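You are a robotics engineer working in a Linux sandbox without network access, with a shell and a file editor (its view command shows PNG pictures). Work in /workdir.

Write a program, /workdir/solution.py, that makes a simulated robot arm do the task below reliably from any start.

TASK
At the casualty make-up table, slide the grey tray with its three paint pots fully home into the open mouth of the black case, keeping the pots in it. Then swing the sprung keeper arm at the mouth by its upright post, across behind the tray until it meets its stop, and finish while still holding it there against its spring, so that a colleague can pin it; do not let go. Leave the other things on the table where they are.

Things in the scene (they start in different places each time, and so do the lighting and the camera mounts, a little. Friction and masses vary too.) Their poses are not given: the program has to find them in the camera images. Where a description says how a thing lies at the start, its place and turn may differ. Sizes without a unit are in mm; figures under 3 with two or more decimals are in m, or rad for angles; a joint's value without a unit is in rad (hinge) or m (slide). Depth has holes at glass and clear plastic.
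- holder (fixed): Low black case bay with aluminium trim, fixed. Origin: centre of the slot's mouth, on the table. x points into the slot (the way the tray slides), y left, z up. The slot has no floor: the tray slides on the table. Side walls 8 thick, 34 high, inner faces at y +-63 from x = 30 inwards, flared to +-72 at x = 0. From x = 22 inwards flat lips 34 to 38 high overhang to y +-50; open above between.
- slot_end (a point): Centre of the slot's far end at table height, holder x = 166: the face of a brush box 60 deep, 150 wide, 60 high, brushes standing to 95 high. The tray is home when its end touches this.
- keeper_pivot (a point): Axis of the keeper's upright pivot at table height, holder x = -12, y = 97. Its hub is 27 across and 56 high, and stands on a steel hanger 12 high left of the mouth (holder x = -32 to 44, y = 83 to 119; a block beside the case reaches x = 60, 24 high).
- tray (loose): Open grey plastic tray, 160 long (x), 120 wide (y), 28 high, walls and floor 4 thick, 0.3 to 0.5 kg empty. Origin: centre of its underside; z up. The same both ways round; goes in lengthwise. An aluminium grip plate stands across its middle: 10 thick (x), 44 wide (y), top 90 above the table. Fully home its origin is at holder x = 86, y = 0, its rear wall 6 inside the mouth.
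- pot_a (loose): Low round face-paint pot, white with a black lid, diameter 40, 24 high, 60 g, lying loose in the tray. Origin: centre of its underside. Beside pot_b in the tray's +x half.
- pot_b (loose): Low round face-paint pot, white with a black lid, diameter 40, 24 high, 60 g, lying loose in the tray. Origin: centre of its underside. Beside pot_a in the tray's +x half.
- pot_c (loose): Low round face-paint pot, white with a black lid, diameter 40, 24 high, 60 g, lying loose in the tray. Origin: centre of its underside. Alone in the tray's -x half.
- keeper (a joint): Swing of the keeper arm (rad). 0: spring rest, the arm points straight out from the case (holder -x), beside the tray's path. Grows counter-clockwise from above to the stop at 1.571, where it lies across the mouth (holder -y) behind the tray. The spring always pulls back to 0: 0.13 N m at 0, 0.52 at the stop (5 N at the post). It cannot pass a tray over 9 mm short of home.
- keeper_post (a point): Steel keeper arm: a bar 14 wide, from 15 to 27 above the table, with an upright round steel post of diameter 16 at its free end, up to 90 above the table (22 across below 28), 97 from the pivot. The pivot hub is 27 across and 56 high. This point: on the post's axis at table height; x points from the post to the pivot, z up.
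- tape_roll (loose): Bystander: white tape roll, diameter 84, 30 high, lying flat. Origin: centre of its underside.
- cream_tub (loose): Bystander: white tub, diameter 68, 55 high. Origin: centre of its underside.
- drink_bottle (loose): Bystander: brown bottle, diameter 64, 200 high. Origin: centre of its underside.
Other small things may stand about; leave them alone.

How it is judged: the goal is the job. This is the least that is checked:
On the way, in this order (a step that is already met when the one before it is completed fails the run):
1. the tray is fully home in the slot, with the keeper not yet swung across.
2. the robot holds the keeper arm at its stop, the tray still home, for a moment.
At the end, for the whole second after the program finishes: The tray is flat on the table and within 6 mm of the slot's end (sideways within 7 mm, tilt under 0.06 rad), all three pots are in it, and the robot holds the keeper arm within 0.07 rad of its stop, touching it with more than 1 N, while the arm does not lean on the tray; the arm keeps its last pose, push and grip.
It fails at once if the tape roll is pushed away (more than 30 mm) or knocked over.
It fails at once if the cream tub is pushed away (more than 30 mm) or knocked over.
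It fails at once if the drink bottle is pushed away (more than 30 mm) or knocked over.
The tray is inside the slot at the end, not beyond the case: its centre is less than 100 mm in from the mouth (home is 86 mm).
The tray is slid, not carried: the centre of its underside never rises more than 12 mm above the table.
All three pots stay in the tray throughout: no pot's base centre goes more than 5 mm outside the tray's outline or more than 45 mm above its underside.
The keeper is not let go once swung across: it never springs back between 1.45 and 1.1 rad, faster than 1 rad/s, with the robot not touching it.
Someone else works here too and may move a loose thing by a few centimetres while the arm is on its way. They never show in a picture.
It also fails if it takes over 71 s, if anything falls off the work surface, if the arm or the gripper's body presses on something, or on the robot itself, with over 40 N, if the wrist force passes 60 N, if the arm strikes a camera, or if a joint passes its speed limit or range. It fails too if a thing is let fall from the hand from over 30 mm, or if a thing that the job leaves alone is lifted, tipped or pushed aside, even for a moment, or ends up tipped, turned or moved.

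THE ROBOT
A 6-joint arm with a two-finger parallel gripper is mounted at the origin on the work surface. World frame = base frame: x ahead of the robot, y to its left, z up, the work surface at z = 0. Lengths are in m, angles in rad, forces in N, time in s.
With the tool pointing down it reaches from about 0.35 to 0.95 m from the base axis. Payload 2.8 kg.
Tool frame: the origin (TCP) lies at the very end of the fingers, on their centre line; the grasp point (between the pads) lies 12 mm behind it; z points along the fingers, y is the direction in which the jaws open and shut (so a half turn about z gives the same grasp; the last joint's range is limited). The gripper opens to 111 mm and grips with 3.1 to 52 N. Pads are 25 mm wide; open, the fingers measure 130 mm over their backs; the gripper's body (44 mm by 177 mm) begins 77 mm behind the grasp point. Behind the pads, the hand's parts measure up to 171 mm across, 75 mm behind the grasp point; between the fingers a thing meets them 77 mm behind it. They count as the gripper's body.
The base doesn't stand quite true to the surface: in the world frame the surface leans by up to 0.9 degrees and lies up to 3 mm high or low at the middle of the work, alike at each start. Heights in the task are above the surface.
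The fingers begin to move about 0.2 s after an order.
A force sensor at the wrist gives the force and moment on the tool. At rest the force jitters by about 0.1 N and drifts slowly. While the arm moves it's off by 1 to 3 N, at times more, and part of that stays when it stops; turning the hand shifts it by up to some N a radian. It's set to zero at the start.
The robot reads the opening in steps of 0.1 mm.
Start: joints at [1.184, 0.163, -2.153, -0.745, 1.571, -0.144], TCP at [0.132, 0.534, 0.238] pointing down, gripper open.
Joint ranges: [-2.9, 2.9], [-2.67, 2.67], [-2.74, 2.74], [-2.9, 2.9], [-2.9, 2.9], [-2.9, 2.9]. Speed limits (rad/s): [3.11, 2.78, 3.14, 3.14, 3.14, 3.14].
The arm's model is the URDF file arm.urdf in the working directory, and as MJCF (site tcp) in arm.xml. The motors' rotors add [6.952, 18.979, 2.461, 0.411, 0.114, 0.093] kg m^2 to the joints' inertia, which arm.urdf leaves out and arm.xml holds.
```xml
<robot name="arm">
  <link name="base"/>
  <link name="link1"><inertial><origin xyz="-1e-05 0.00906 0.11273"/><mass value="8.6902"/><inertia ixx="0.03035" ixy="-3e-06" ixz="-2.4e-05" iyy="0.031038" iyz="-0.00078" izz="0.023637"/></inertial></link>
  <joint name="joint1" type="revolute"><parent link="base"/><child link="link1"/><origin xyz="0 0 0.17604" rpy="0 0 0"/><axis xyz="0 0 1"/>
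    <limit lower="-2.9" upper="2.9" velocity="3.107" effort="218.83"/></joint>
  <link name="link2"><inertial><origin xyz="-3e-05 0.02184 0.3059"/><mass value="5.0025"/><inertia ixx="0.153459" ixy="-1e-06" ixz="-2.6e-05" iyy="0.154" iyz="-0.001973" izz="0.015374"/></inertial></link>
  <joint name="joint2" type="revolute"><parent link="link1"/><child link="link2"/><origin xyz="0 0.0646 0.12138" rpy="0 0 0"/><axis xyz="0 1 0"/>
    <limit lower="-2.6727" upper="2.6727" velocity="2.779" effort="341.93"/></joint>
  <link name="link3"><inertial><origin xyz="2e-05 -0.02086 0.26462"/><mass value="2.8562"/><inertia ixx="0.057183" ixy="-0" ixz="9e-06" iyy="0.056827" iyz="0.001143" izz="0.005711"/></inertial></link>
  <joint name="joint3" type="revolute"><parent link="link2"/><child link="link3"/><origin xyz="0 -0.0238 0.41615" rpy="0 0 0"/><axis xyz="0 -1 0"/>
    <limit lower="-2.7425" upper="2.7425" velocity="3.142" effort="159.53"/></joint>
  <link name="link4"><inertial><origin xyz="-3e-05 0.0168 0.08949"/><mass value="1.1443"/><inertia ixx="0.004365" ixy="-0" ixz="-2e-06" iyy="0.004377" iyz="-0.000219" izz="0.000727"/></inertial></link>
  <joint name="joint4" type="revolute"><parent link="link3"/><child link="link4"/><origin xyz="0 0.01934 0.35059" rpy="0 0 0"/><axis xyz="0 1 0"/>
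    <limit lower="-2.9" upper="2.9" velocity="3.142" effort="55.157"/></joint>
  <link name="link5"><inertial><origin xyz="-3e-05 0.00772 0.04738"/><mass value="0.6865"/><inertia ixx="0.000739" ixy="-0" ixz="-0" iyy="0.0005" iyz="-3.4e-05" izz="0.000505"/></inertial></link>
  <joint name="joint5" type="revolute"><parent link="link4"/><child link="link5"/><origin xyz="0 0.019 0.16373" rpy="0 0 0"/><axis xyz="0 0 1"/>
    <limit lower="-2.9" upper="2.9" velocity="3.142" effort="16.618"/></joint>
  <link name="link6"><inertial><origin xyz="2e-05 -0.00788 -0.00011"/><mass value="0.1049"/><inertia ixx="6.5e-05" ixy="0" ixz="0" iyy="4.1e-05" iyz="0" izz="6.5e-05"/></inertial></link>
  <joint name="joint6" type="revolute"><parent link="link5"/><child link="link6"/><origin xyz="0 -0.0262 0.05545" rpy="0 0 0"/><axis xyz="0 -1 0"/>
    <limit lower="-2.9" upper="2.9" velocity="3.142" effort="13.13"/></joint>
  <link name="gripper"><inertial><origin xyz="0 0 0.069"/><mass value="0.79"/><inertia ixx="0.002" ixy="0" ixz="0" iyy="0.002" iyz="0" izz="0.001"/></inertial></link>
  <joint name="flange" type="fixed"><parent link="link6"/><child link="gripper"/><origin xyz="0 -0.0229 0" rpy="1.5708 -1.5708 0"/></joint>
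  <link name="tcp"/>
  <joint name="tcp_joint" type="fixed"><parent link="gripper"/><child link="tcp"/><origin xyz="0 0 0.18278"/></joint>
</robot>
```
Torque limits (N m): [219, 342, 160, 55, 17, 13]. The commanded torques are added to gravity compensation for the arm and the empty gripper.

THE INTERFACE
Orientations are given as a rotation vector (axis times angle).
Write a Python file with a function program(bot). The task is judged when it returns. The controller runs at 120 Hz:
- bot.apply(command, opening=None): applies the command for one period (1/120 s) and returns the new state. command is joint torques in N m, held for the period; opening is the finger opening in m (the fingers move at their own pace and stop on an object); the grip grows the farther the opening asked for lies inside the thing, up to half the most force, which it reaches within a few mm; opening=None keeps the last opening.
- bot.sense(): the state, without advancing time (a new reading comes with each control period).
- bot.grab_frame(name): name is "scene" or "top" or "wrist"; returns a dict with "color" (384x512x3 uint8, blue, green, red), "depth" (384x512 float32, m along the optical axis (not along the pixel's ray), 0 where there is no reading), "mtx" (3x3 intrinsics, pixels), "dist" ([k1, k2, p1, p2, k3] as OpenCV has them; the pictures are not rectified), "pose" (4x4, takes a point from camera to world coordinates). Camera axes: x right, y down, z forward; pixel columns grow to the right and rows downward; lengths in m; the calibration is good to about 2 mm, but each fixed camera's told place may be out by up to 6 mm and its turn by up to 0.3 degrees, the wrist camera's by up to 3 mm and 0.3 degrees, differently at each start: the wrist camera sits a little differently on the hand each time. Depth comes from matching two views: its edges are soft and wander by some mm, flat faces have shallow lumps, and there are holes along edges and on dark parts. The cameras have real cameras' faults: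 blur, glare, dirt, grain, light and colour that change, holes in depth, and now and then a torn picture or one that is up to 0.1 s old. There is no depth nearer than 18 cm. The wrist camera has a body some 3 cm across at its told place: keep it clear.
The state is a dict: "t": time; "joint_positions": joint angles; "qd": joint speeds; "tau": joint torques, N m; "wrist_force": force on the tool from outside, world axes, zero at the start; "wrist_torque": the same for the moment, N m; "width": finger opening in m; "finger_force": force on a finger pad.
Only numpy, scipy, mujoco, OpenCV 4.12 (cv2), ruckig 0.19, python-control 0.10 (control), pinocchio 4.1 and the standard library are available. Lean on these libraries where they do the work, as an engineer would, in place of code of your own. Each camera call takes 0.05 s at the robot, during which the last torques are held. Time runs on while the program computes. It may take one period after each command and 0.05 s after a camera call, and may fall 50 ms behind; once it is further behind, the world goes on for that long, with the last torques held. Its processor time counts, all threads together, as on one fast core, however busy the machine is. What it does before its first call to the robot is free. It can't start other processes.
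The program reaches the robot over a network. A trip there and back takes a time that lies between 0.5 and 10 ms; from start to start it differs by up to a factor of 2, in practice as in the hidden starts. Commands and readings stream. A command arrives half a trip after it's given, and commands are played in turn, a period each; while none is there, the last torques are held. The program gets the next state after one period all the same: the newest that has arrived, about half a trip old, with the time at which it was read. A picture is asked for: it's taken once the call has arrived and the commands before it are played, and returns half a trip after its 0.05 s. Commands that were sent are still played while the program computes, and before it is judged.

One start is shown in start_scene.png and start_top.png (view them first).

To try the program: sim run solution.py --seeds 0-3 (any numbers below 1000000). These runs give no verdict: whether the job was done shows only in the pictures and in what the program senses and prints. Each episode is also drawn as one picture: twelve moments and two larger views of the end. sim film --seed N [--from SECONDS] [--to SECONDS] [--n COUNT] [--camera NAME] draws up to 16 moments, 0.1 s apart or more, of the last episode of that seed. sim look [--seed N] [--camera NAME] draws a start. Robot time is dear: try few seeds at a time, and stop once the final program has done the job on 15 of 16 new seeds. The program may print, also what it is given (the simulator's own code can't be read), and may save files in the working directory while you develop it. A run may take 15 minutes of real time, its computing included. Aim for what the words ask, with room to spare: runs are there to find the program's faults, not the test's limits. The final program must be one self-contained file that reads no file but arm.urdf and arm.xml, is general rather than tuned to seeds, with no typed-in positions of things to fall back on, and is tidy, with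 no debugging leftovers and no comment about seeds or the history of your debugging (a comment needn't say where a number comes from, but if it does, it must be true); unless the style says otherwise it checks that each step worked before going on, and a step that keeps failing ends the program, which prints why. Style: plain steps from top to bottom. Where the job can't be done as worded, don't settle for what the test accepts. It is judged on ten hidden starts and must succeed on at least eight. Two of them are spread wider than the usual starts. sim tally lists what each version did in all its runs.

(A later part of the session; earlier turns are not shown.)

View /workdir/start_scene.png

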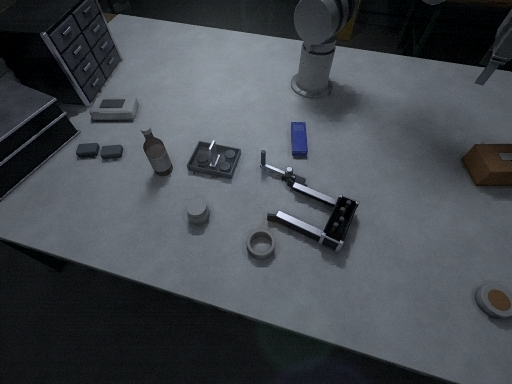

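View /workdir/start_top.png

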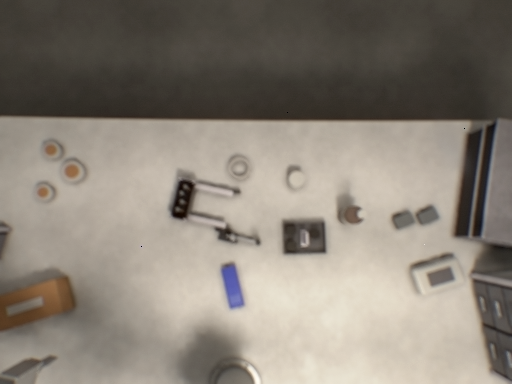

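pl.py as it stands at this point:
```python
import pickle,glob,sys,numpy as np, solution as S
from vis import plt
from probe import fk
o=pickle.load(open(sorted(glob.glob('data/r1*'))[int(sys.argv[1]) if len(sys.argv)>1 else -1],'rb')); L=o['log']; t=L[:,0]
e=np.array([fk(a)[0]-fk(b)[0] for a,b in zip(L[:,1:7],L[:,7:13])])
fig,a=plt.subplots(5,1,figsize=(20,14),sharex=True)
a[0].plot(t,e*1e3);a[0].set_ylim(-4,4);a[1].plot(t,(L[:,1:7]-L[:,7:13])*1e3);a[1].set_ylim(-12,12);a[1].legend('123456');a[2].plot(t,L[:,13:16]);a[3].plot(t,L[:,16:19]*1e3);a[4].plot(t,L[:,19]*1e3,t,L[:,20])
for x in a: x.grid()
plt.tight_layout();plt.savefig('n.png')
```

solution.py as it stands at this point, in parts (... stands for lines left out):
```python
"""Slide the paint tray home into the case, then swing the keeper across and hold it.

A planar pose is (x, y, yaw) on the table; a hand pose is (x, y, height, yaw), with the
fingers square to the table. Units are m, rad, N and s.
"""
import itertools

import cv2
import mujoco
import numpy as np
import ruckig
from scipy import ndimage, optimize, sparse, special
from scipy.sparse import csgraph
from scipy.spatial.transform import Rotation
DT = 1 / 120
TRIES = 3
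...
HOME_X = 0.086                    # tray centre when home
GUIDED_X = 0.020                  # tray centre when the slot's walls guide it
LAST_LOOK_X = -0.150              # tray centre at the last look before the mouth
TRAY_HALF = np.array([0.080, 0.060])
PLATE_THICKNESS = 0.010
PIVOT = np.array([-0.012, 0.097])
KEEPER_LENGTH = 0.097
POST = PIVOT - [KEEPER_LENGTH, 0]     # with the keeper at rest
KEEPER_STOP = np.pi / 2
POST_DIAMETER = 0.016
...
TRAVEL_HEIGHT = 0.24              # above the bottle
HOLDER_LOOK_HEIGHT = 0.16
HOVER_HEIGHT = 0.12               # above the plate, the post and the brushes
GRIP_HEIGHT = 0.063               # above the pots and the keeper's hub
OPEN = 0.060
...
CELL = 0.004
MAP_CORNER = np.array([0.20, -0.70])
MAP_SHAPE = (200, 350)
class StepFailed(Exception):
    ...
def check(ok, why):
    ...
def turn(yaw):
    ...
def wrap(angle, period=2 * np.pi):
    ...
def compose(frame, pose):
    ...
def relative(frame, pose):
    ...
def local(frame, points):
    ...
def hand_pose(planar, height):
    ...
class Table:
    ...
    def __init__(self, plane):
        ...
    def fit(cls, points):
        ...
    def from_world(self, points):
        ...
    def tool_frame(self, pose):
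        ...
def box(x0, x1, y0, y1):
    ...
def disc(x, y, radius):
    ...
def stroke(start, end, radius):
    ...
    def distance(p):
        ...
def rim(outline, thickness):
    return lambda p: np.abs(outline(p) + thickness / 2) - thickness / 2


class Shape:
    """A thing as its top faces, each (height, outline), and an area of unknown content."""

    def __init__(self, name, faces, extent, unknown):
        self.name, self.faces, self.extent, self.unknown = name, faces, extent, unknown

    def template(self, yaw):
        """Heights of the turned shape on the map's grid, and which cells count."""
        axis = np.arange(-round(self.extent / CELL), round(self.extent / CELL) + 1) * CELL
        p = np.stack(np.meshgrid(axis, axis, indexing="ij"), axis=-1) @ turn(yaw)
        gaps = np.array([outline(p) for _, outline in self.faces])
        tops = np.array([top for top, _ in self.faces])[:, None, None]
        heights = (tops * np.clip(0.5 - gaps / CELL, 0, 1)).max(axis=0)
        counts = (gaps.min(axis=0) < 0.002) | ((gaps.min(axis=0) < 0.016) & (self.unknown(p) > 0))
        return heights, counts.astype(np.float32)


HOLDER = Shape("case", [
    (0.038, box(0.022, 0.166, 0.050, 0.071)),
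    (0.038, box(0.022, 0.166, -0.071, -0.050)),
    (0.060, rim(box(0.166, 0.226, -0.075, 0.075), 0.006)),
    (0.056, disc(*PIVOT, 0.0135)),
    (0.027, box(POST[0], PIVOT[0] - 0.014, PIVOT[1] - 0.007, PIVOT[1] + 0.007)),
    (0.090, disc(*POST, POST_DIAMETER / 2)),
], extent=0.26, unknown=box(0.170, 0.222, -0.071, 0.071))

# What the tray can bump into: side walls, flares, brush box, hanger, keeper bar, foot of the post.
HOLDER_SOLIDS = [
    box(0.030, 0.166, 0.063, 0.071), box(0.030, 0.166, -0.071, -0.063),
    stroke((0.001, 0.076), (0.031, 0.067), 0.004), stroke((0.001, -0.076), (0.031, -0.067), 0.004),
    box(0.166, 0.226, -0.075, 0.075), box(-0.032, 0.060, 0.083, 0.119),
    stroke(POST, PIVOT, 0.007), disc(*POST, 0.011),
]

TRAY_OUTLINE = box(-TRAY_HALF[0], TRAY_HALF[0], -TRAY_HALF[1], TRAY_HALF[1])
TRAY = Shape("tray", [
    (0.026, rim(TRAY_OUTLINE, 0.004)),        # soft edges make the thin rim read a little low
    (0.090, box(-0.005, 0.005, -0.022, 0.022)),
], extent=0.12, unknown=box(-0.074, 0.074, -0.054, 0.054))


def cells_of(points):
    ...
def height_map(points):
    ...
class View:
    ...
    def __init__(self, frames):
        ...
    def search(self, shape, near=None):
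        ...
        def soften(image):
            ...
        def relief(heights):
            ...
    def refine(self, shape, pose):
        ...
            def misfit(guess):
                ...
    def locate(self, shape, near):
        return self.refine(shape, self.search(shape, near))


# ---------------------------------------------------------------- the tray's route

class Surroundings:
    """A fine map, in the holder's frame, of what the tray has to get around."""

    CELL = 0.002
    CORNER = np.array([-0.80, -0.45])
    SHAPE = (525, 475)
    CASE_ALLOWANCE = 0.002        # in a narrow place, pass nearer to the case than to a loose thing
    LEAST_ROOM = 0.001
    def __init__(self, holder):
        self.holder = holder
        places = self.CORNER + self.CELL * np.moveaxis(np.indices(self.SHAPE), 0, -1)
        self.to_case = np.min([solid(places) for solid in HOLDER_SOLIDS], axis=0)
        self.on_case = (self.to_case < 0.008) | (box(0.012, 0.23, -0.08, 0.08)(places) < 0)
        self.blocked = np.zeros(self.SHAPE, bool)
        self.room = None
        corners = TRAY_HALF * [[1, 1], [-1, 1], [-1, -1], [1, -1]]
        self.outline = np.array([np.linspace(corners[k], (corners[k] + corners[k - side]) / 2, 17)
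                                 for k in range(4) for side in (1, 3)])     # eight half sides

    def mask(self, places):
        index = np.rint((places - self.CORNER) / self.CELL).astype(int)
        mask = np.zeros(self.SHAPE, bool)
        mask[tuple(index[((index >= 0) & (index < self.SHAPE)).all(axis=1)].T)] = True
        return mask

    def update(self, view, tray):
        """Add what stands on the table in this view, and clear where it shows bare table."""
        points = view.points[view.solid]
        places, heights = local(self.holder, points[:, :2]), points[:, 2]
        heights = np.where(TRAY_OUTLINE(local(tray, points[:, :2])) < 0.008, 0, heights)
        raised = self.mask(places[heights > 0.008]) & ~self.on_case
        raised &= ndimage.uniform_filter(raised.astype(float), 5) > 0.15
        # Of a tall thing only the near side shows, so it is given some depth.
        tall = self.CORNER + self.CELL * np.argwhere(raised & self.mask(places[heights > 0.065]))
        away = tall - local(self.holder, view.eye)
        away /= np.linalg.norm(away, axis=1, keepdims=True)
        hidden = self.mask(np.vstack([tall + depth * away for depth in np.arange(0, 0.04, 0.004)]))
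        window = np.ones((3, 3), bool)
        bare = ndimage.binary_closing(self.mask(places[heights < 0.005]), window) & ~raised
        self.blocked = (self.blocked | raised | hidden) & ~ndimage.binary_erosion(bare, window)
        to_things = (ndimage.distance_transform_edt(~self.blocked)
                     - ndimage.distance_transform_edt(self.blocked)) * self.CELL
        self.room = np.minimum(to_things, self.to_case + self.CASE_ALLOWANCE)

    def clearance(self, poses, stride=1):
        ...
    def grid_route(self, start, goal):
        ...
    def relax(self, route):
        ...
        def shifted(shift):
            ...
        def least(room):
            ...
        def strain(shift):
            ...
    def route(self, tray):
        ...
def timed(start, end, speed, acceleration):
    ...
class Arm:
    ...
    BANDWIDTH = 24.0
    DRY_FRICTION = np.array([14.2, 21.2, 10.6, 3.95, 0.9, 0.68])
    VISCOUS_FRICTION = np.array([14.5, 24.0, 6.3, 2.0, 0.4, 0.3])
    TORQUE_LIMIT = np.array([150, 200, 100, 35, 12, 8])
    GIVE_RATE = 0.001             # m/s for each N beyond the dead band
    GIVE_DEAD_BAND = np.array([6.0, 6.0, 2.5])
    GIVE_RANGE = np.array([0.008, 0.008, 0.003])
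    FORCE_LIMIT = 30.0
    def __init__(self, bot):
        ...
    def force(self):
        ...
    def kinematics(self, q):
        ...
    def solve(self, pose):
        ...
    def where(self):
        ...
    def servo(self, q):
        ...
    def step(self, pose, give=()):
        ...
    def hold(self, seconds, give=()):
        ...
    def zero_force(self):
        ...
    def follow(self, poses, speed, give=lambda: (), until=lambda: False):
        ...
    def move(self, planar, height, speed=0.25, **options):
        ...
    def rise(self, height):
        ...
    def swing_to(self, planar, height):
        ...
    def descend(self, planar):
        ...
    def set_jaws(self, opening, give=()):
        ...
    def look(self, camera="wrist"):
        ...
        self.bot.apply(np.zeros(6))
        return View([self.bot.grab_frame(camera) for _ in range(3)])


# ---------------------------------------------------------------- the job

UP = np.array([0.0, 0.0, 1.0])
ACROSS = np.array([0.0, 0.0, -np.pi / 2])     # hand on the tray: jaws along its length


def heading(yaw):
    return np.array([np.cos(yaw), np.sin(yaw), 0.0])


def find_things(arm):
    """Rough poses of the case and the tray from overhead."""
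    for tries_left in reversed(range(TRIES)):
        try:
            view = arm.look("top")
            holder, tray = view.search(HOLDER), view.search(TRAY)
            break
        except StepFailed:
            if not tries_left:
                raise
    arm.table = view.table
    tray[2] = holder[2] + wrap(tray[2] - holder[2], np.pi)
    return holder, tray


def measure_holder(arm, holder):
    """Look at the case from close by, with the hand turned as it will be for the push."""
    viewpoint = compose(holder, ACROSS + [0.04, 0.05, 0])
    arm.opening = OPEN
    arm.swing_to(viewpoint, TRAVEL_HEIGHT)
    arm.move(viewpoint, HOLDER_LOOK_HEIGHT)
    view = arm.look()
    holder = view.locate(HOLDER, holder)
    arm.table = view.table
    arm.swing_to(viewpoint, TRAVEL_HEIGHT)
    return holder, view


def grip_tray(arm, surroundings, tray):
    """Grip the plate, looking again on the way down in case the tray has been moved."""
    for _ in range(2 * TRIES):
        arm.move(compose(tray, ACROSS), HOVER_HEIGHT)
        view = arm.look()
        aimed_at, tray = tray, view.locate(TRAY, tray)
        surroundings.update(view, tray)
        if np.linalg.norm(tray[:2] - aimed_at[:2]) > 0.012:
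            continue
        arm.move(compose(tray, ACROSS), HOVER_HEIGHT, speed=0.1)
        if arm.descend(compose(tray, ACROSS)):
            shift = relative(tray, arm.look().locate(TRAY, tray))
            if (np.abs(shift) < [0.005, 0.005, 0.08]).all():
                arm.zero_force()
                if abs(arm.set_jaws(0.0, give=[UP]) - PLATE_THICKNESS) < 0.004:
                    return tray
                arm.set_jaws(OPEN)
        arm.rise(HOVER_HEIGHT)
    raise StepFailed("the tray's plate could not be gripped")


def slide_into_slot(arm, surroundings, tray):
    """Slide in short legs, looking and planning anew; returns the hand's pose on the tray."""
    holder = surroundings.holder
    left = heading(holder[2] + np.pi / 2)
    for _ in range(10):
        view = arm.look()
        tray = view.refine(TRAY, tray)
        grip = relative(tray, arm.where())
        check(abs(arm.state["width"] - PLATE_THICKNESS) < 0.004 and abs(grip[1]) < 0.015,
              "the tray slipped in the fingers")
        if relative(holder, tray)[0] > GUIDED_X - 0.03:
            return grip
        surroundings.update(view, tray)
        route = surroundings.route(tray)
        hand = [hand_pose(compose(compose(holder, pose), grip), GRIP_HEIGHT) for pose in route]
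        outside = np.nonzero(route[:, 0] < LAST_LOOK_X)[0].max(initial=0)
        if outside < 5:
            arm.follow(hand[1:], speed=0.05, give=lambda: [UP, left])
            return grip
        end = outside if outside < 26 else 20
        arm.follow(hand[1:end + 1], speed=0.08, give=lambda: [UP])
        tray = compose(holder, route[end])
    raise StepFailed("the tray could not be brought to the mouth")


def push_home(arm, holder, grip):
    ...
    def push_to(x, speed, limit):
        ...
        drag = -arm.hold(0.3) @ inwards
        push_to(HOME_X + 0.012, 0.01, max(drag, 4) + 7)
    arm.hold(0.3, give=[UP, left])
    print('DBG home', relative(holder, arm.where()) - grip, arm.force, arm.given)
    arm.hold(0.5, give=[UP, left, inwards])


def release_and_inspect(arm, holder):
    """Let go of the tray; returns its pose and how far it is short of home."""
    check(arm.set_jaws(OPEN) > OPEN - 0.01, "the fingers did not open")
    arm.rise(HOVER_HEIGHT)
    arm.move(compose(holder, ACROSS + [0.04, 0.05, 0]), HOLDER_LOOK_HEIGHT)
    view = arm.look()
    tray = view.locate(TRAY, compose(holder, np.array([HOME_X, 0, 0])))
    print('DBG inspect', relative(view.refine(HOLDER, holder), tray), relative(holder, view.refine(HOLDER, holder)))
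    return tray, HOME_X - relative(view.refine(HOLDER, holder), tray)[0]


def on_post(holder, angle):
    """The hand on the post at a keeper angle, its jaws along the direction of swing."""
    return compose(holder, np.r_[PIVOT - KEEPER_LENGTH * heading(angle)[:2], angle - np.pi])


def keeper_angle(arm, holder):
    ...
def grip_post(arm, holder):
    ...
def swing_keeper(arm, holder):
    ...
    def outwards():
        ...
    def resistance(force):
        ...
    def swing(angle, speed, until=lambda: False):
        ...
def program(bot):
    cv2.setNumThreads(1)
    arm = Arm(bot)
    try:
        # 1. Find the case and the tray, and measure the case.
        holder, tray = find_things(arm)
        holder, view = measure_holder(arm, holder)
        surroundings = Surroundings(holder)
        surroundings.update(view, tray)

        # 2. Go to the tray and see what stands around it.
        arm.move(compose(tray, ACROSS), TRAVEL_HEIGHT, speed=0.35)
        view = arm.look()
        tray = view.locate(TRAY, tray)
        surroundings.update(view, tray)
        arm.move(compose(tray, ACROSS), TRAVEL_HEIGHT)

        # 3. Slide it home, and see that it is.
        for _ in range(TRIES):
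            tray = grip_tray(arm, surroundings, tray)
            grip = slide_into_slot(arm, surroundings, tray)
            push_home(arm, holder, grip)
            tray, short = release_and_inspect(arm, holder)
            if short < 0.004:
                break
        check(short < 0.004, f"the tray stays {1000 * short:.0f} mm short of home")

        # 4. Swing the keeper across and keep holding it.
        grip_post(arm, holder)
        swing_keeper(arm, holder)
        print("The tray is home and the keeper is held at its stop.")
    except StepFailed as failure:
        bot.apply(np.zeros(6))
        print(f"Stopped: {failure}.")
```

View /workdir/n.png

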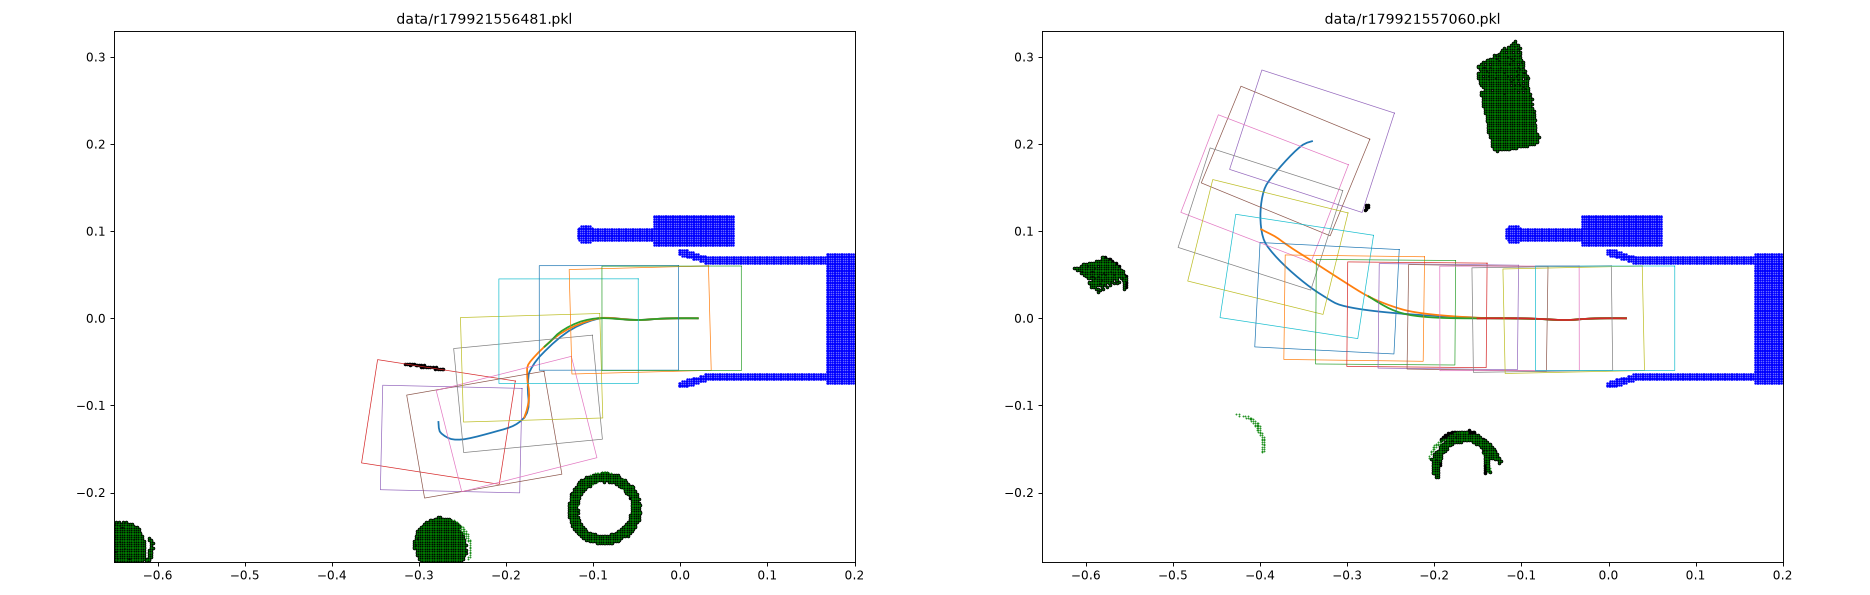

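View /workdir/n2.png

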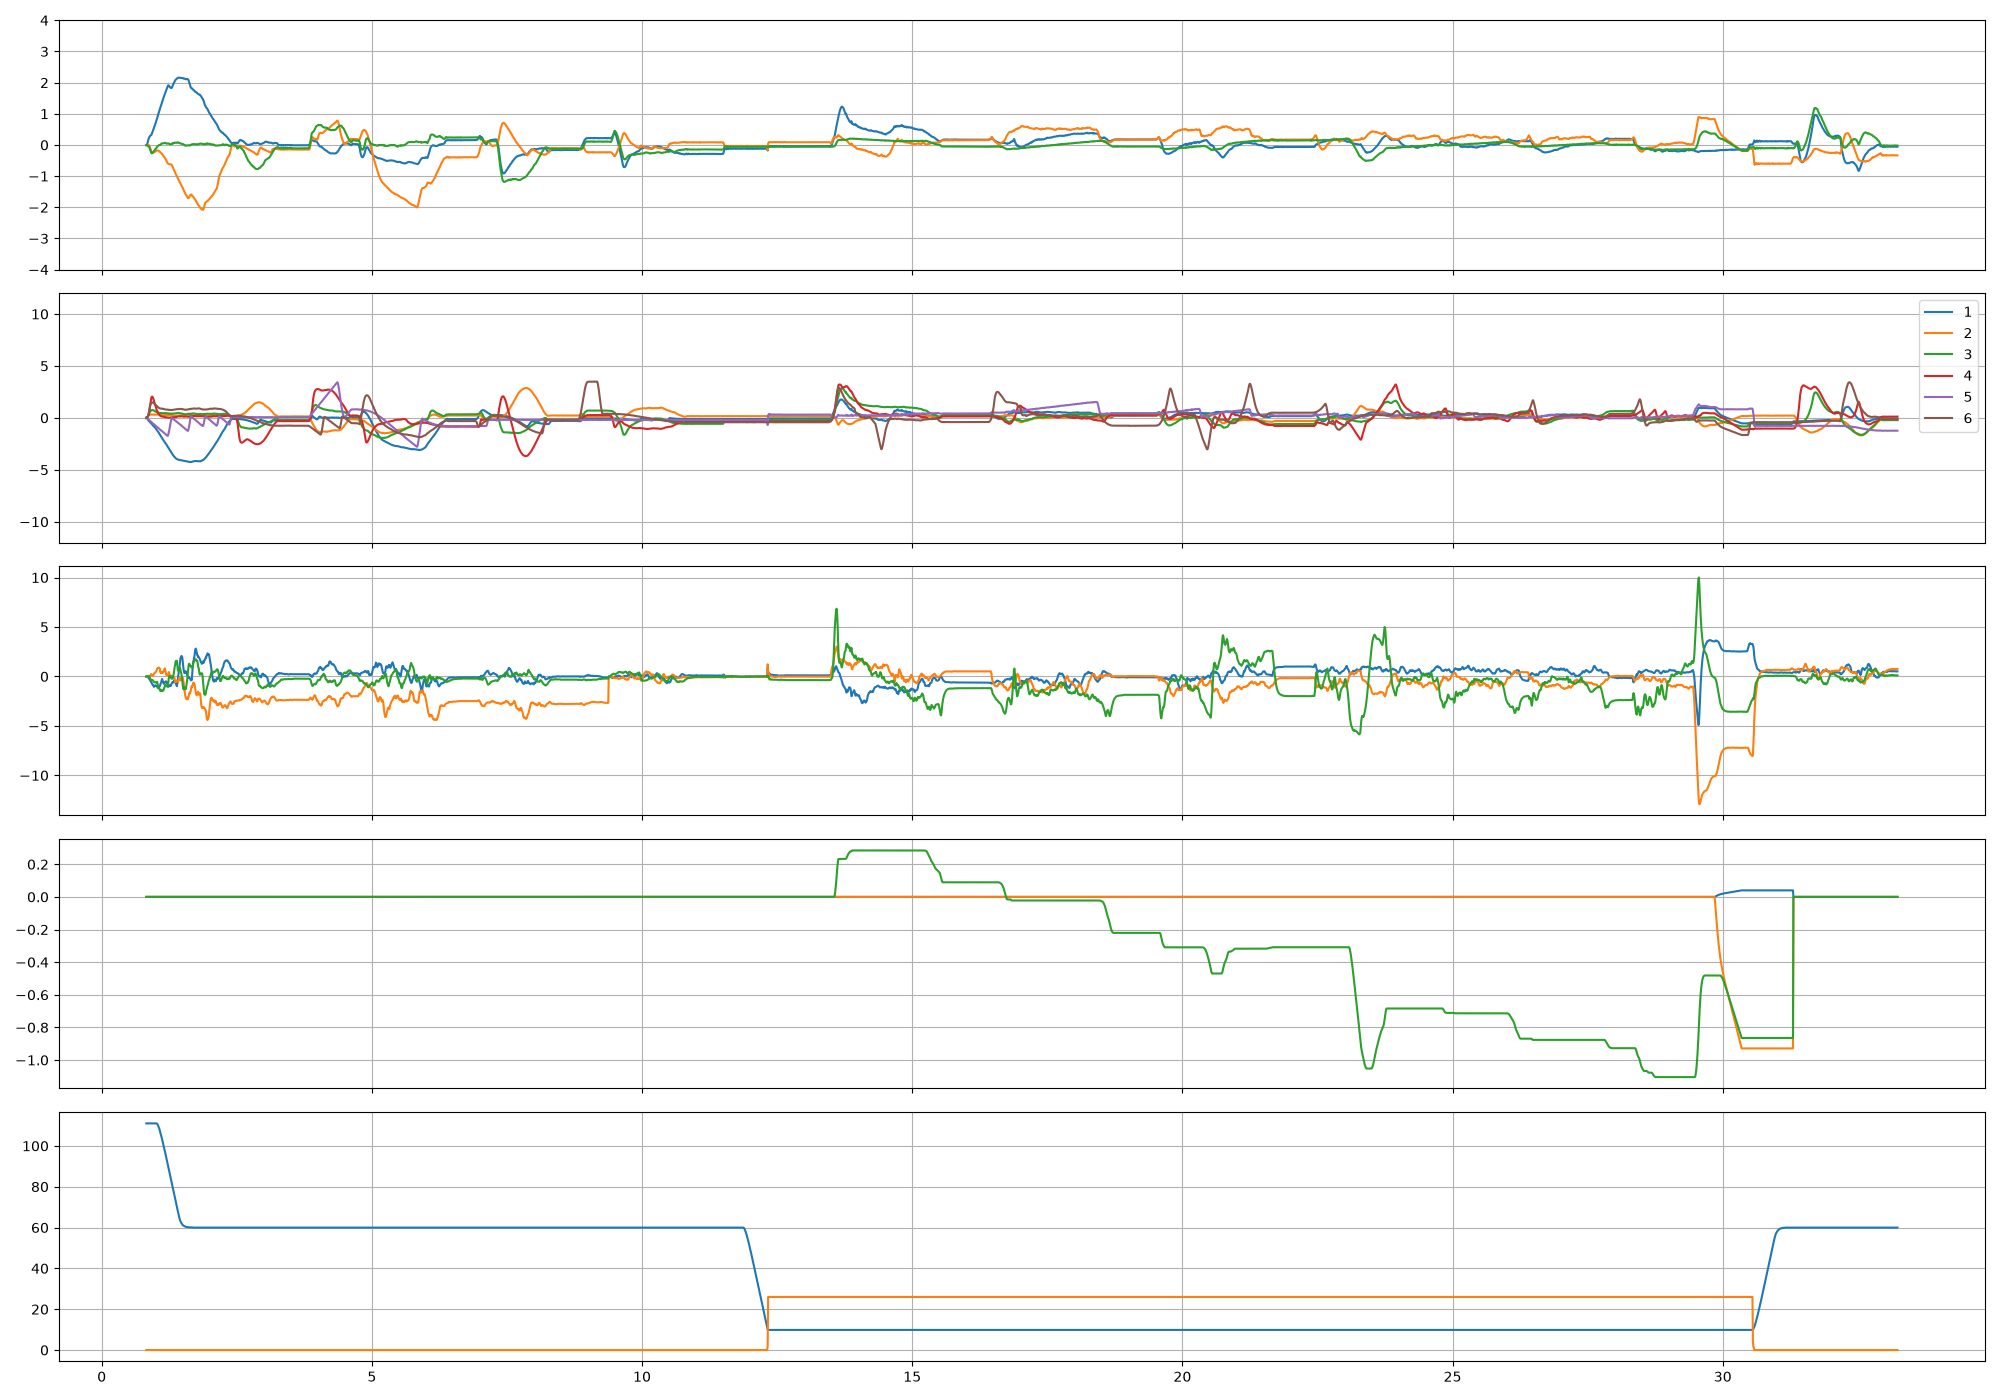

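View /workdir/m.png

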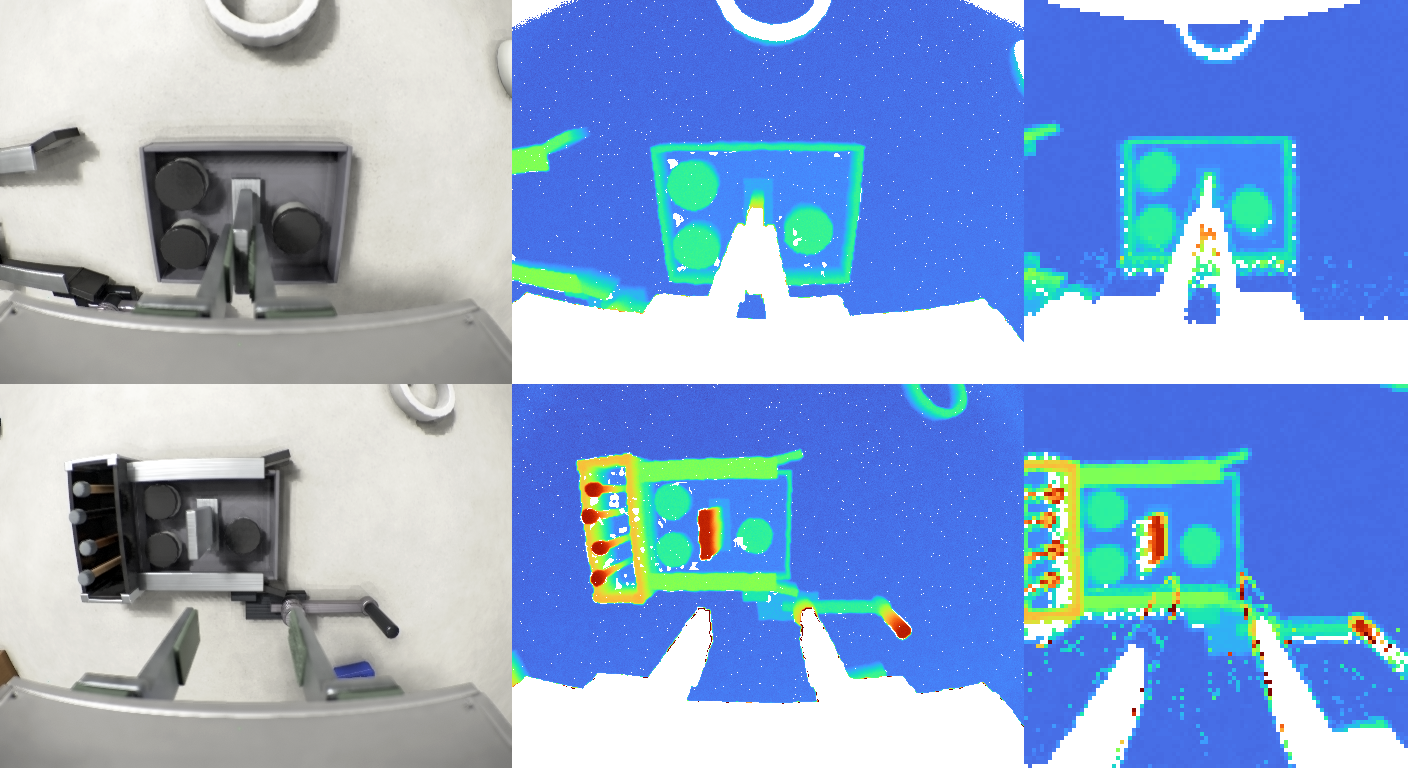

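```bash
cd /workdir; python - <<'E'
s=open('solution.py').read()
def cut(a,b,new):
    global s
    i=s.index(a); j=s.index(b,i); s=s[:i]+new+s[j:]
def rep(a,b):
    global s
    assert a in s,a
    s=s.replace(a,b)
rep("import itertools","import copy\nimport itertools")
rep('''        return self.refine(shape, self.search(shape, near))
''','''        return self.refine(shape, self.search(shape, near))

    def without_case(self, holder):
        """The same view less the case, whose lips and brush box hide parts of a tray in the slot."""
        places = local(holder, self.points[:, :2])
        keep = (CASE_OUTLINE(places) > 0) | (CASE_OPENING(places) < 0)
        rest = copy.copy(self)
        rest.points, rest.solid = self.points[keep], self.solid[keep]
        return rest
''')
rep("TRAY_OUTLINE = box(","CASE_OUTLINE = box(0.0, 0.230, -0.084, 0.084)\nCASE_OPENING = box(-0.010, 0.156, -0.046, 0.046)\n\nTRAY_OUTLINE = box(")
rep("    stroke(POST, PIVOT, 0.007), disc(*POST, 0.011),\n]\n\n","    stroke(POST, PIVOT, 0.007), disc(*POST, 0.011),\n]\n")
rep("        places = self.CORNER + self.CELL * np.moveaxis(np.indices(self.SHAPE), 0, -1)\n        self.to_case = np.min([solid(places)","        self.places = self.CORNER + self.CELL * np.moveaxis(np.indices(self.SHAPE), 0, -1)\n        self.to_case = np.min([solid(self.places)")
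rep("(box(0.012, 0.23, -0.08, 0.08)(places) < 0)","(CASE_OUTLINE(self.places) < 0)")
cut("    def update(self","        to_things =",'''    def update(self, view, tray, doubt=0.0):
        """Add what stands on the table in this view, and clear where it shows bare table.

        Nothing is added within `doubt` of the tray, for use while its pose is rough.
        """
        points = view.points[view.solid]
        places, heights = local(self.holder, points[:, :2]), points[:, 2]
        to_tray = TRAY_OUTLINE(local(relative(self.holder, tray), self.places))
        raised = self.mask(places[heights > 0.008]) & ~self.on_case & (to_tray > 0.008 + doubt)
        raised &= ndimage.uniform_filter(raised.astype(float), 5) > 0.15
        # Of a tall thing only the near side shows, so it is given some depth.
        tall = self.places[raised & self.mask(places[heights > 0.065])]
        away = tall - local(self.holder, view.eye)
        away /= np.linalg.norm(away, axis=1, keepdims=True)
        hidden = self.mask(np.vstack([tall + depth * away for depth in np.arange(0, 0.04, 0.004)]))
        window = np.ones((3, 3), bool)
        bare = ndimage.binary_closing(self.mask(places[heights < 0.005]), window) & ~raised
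        self.blocked |= raised | hidden
        self.blocked &= ~ndimage.binary_erosion(bare, window) & (to_tray > 0)
''')
cut("def find_things","def slide_into_slot",'''def look_for(arm, measure, camera="wrist"):
    """A view and what is measured in it, with fresh pictures if that fails."""
    for tries_left in reversed(range(TRIES)):
        try:
            view = arm.look(camera)
            return view, measure(view)
        except StepFailed:
            if not tries_left:
                raise


def look_for_tray(arm, holder, near):
    return look_for(arm, lambda view: view.without_case(holder).locate(TRAY, near))


def find_things(arm):
    """Rough poses of the case and the tray from overhead."""
    view, (holder, tray) = look_for(arm, lambda view: (view.search(HOLDER), view.search(TRAY)), "top")
    arm.table = view.table
    tray[2] = holder[2] + wrap(tray[2] - holder[2], np.pi)
    return holder, tray


def measure_holder(arm, holder):
    """Look at the case from close by, with the hand turned as it will be for the push."""
    viewpoint = compose(holder, OVER_CASE)
    arm.opening = OPEN
    arm.swing_to(viewpoint, TRAVEL_HEIGHT)
    arm.move(viewpoint, HOLDER_LOOK_HEIGHT)
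    view, holder = look_for(arm, lambda view: view.locate(HOLDER, holder))
    arm.table = view.table
    arm.swing_to(viewpoint, TRAVEL_HEIGHT)
    return holder


def survey(arm, holder, tray):
    """Map the lane before the mouth and the tray's neighbourhood, and stop above the tray."""
    surroundings = Surroundings(holder)
    arm.move(compose(holder, OVER_LANE), TRAVEL_HEIGHT, speed=0.35)
    surroundings.update(arm.look(), tray, doubt=0.05)
    arm.move(compose(tray, ACROSS), TRAVEL_HEIGHT, speed=0.35)
    view, tray = look_for_tray(arm, holder, tray)
    surroundings.update(view, tray)
    arm.move(compose(tray, ACROSS), TRAVEL_HEIGHT)
    return surroundings, tray


def grip_tray(arm, surroundings, tray):
    """Grip the plate, looking again on the way down in case the tray has been moved."""
    for _ in range(2 * TRIES):
        aimed_at = tray
        arm.move(compose(tray, ACROSS), HOVER_HEIGHT)
        view, tray = look_for_tray(arm, surroundings.holder, tray)
        surroundings.update(view, tray)
        if np.linalg.norm(tray[:2] - aimed_at[:2]) > 0.012:
            continue
        arm.move(compose(tray, ACROSS), HOVER_HEIGHT, speed=0.1)
        if arm.descend(compose(tray, ACROSS)):
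            _, now = look_for_tray(arm, surroundings.holder, tray)
            if (np.abs(relative(tray, now)) < [0.005, 0.005, 0.08]).all():
                arm.zero_force()
                if abs(arm.set_jaws(0.0, give=[UP]) - PLATE_THICKNESS) < 0.004:
                    arm.force_zero[2] += 1.5      # lean on the tray a little, so it stays down
                    return tray
                arm.set_jaws(OPEN)
        arm.rise(HOVER_HEIGHT)
    raise StepFailed("the tray's plate could not be gripped")


''')
rep("        view = arm.look()\n        tray = view.refine(TRAY, tray)\n","        view, tray = look_for(arm, lambda view: view.without_case(holder).refine(TRAY, tray))\n")
rep("jaws along its length\n","jaws along its length\nOVER_CASE = ACROSS + [0.04, 0.05, 0]           # viewpoints in the holder's frame\nOVER_LANE = ACROSS + [-0.18, 0.02, 0]\n")
cut("def release_and_inspect","def on_post",'''def release_and_inspect(arm, holder):
    """Let go of the tray; returns its pose and how far it is short of home."""
    left_at = compose(arm.where(), -ACROSS)
    check(arm.set_jaws(OPEN) > OPEN - 0.01, "the fingers did not open")
    arm.rise(HOVER_HEIGHT)
    arm.move(compose(holder, OVER_CASE), HOLDER_LOOK_HEIGHT)
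    view, tray = look_for_tray(arm, holder, left_at)
    print('DBG inspect', relative(view.refine(HOLDER, holder), tray), relative(holder, view.refine(HOLDER, holder)))
    return tray, HOME_X - relative(holder, tray)[0]


''')
cut("        holder, view = measure_holder","        # 3.",'''        holder = measure_holder(arm, holder)

        # 2. See what stands between them.
        surroundings, tray = survey(arm, holder, tray)

''')
open('solution.py','w').write(s)
E
cat solution.py hook.txt > dev.py; sim run dev.py --seeds 2-2; python pl.py
```

View /workdir/n.png

```text
seed 2: ran (43.27 s, 1.97 s of it while the program computed)
  peaks (forces smoothed over 0.04 s; joint_speed as a share of its limit): {'wrist_N': 17.7, 'joint_speed': 0.37}
  printed:
    0.2 search case [0.58   0.12   1.3963] 0.89
    0.7 search tray [ 0.64  -0.18  -1.885] 0.86
    4.0 search case [0.568  0.12   1.3439] 0.89
    4.1 refine case [0.572  0.1173 1.3675]
    8.0 search tray [ 0.632  -0.18    1.2043] 0.90
    8.0 refine tray [ 0.6325 -0.1784  1.214 ]
    9.9 search tray [ 0.632 -0.176  1.214] 0.90
    9.9 refine tray [ 0.6327 -0.178   1.2142]
    12.4 search tray [ 0.632  -0.176   1.2142] 0.78
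    12.4 refine tray [ 0.6327 -0.1779  1.2126]
    12.8 set_jaws 0.00986
    14.0 refine tray [ 0.6323 -0.179   1.2126]
    DBG room 0.0479331367500122 0.0047924749568920314 [-0.034  -0.0012  0.0151]
    14.0 plan 51 [-0.2779 -0.1189 -0.1549]
    17.4 refine tray [ 0.5598 -0.0373  1.3656]
    DBG room 0.04465162102143251 0.00479338847966694 [-0.034  -0.0012  0.0151]
    17.4 plan 30 [-0.1538 -0.0192 -0.0019]
    13.6 slide_into_slot [ 0.001  -0.     -1.5699]
    DBG home [ 0.0872  0.     -0.0012] [  2.1164 -10.1161   1.7864] [0.     0.     0.0018]
    21.7 push_home None
    25.8 set_jaws 0.059972
    28.8 search tray [0.588  0.2    1.3672] 0.92
    28.8 refine tray [0.5892 0.2022 1.3626]
    28.8 refine case [0.5718 0.1173 1.3669]
    28.8 refine case [0.5718 0.1173 1.3669]
    DBG inspect [ 0.0866  0.0002 -0.0043] [ 0.      0.0002 -0.0006]
    32.9 set_jaws 0.015544
    DBG pre 1.4348359833832554 3.429682102257242 [ 4.0646 -4.9831  0.821 ] [ 0.0021 -0.002  -0.0001]
    DBG stop 1.5984324009440756 7.4994671545450355 [  2.5098 -11.4501   4.2244] [ 0.0027 -0.0022  0.0001]
    33.6 swing_keeper None
    The tray is home and the keeper is held at its stop.
    data/r179921568867.pkl
seed 2 drawn, picture: /workdir/pics/film_47_2.png
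1 run
```

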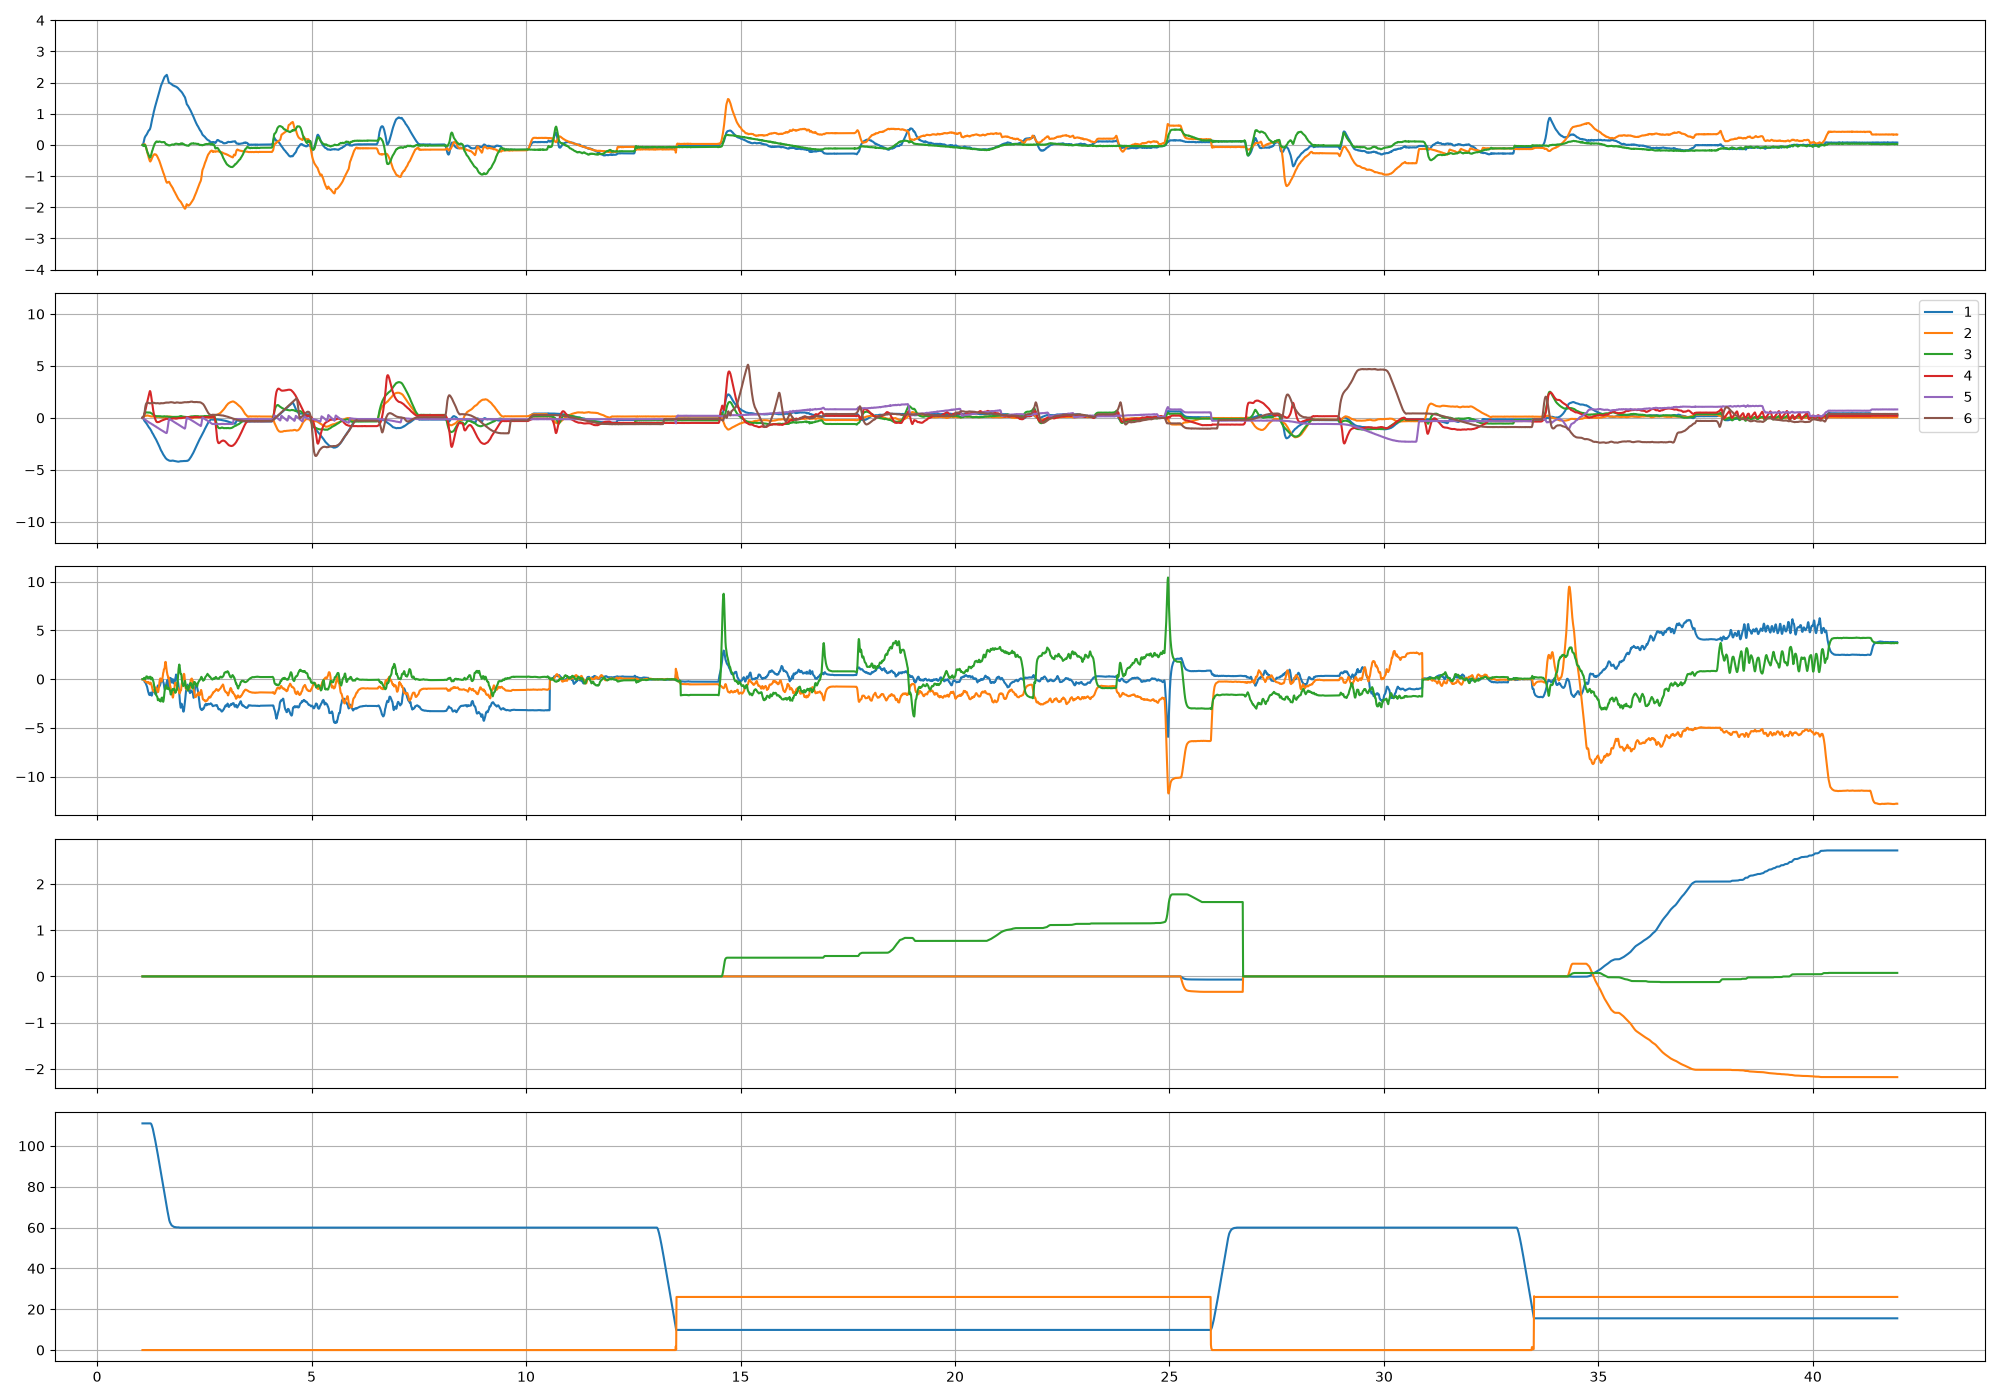

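View /workdir/pics/film_47_2.png

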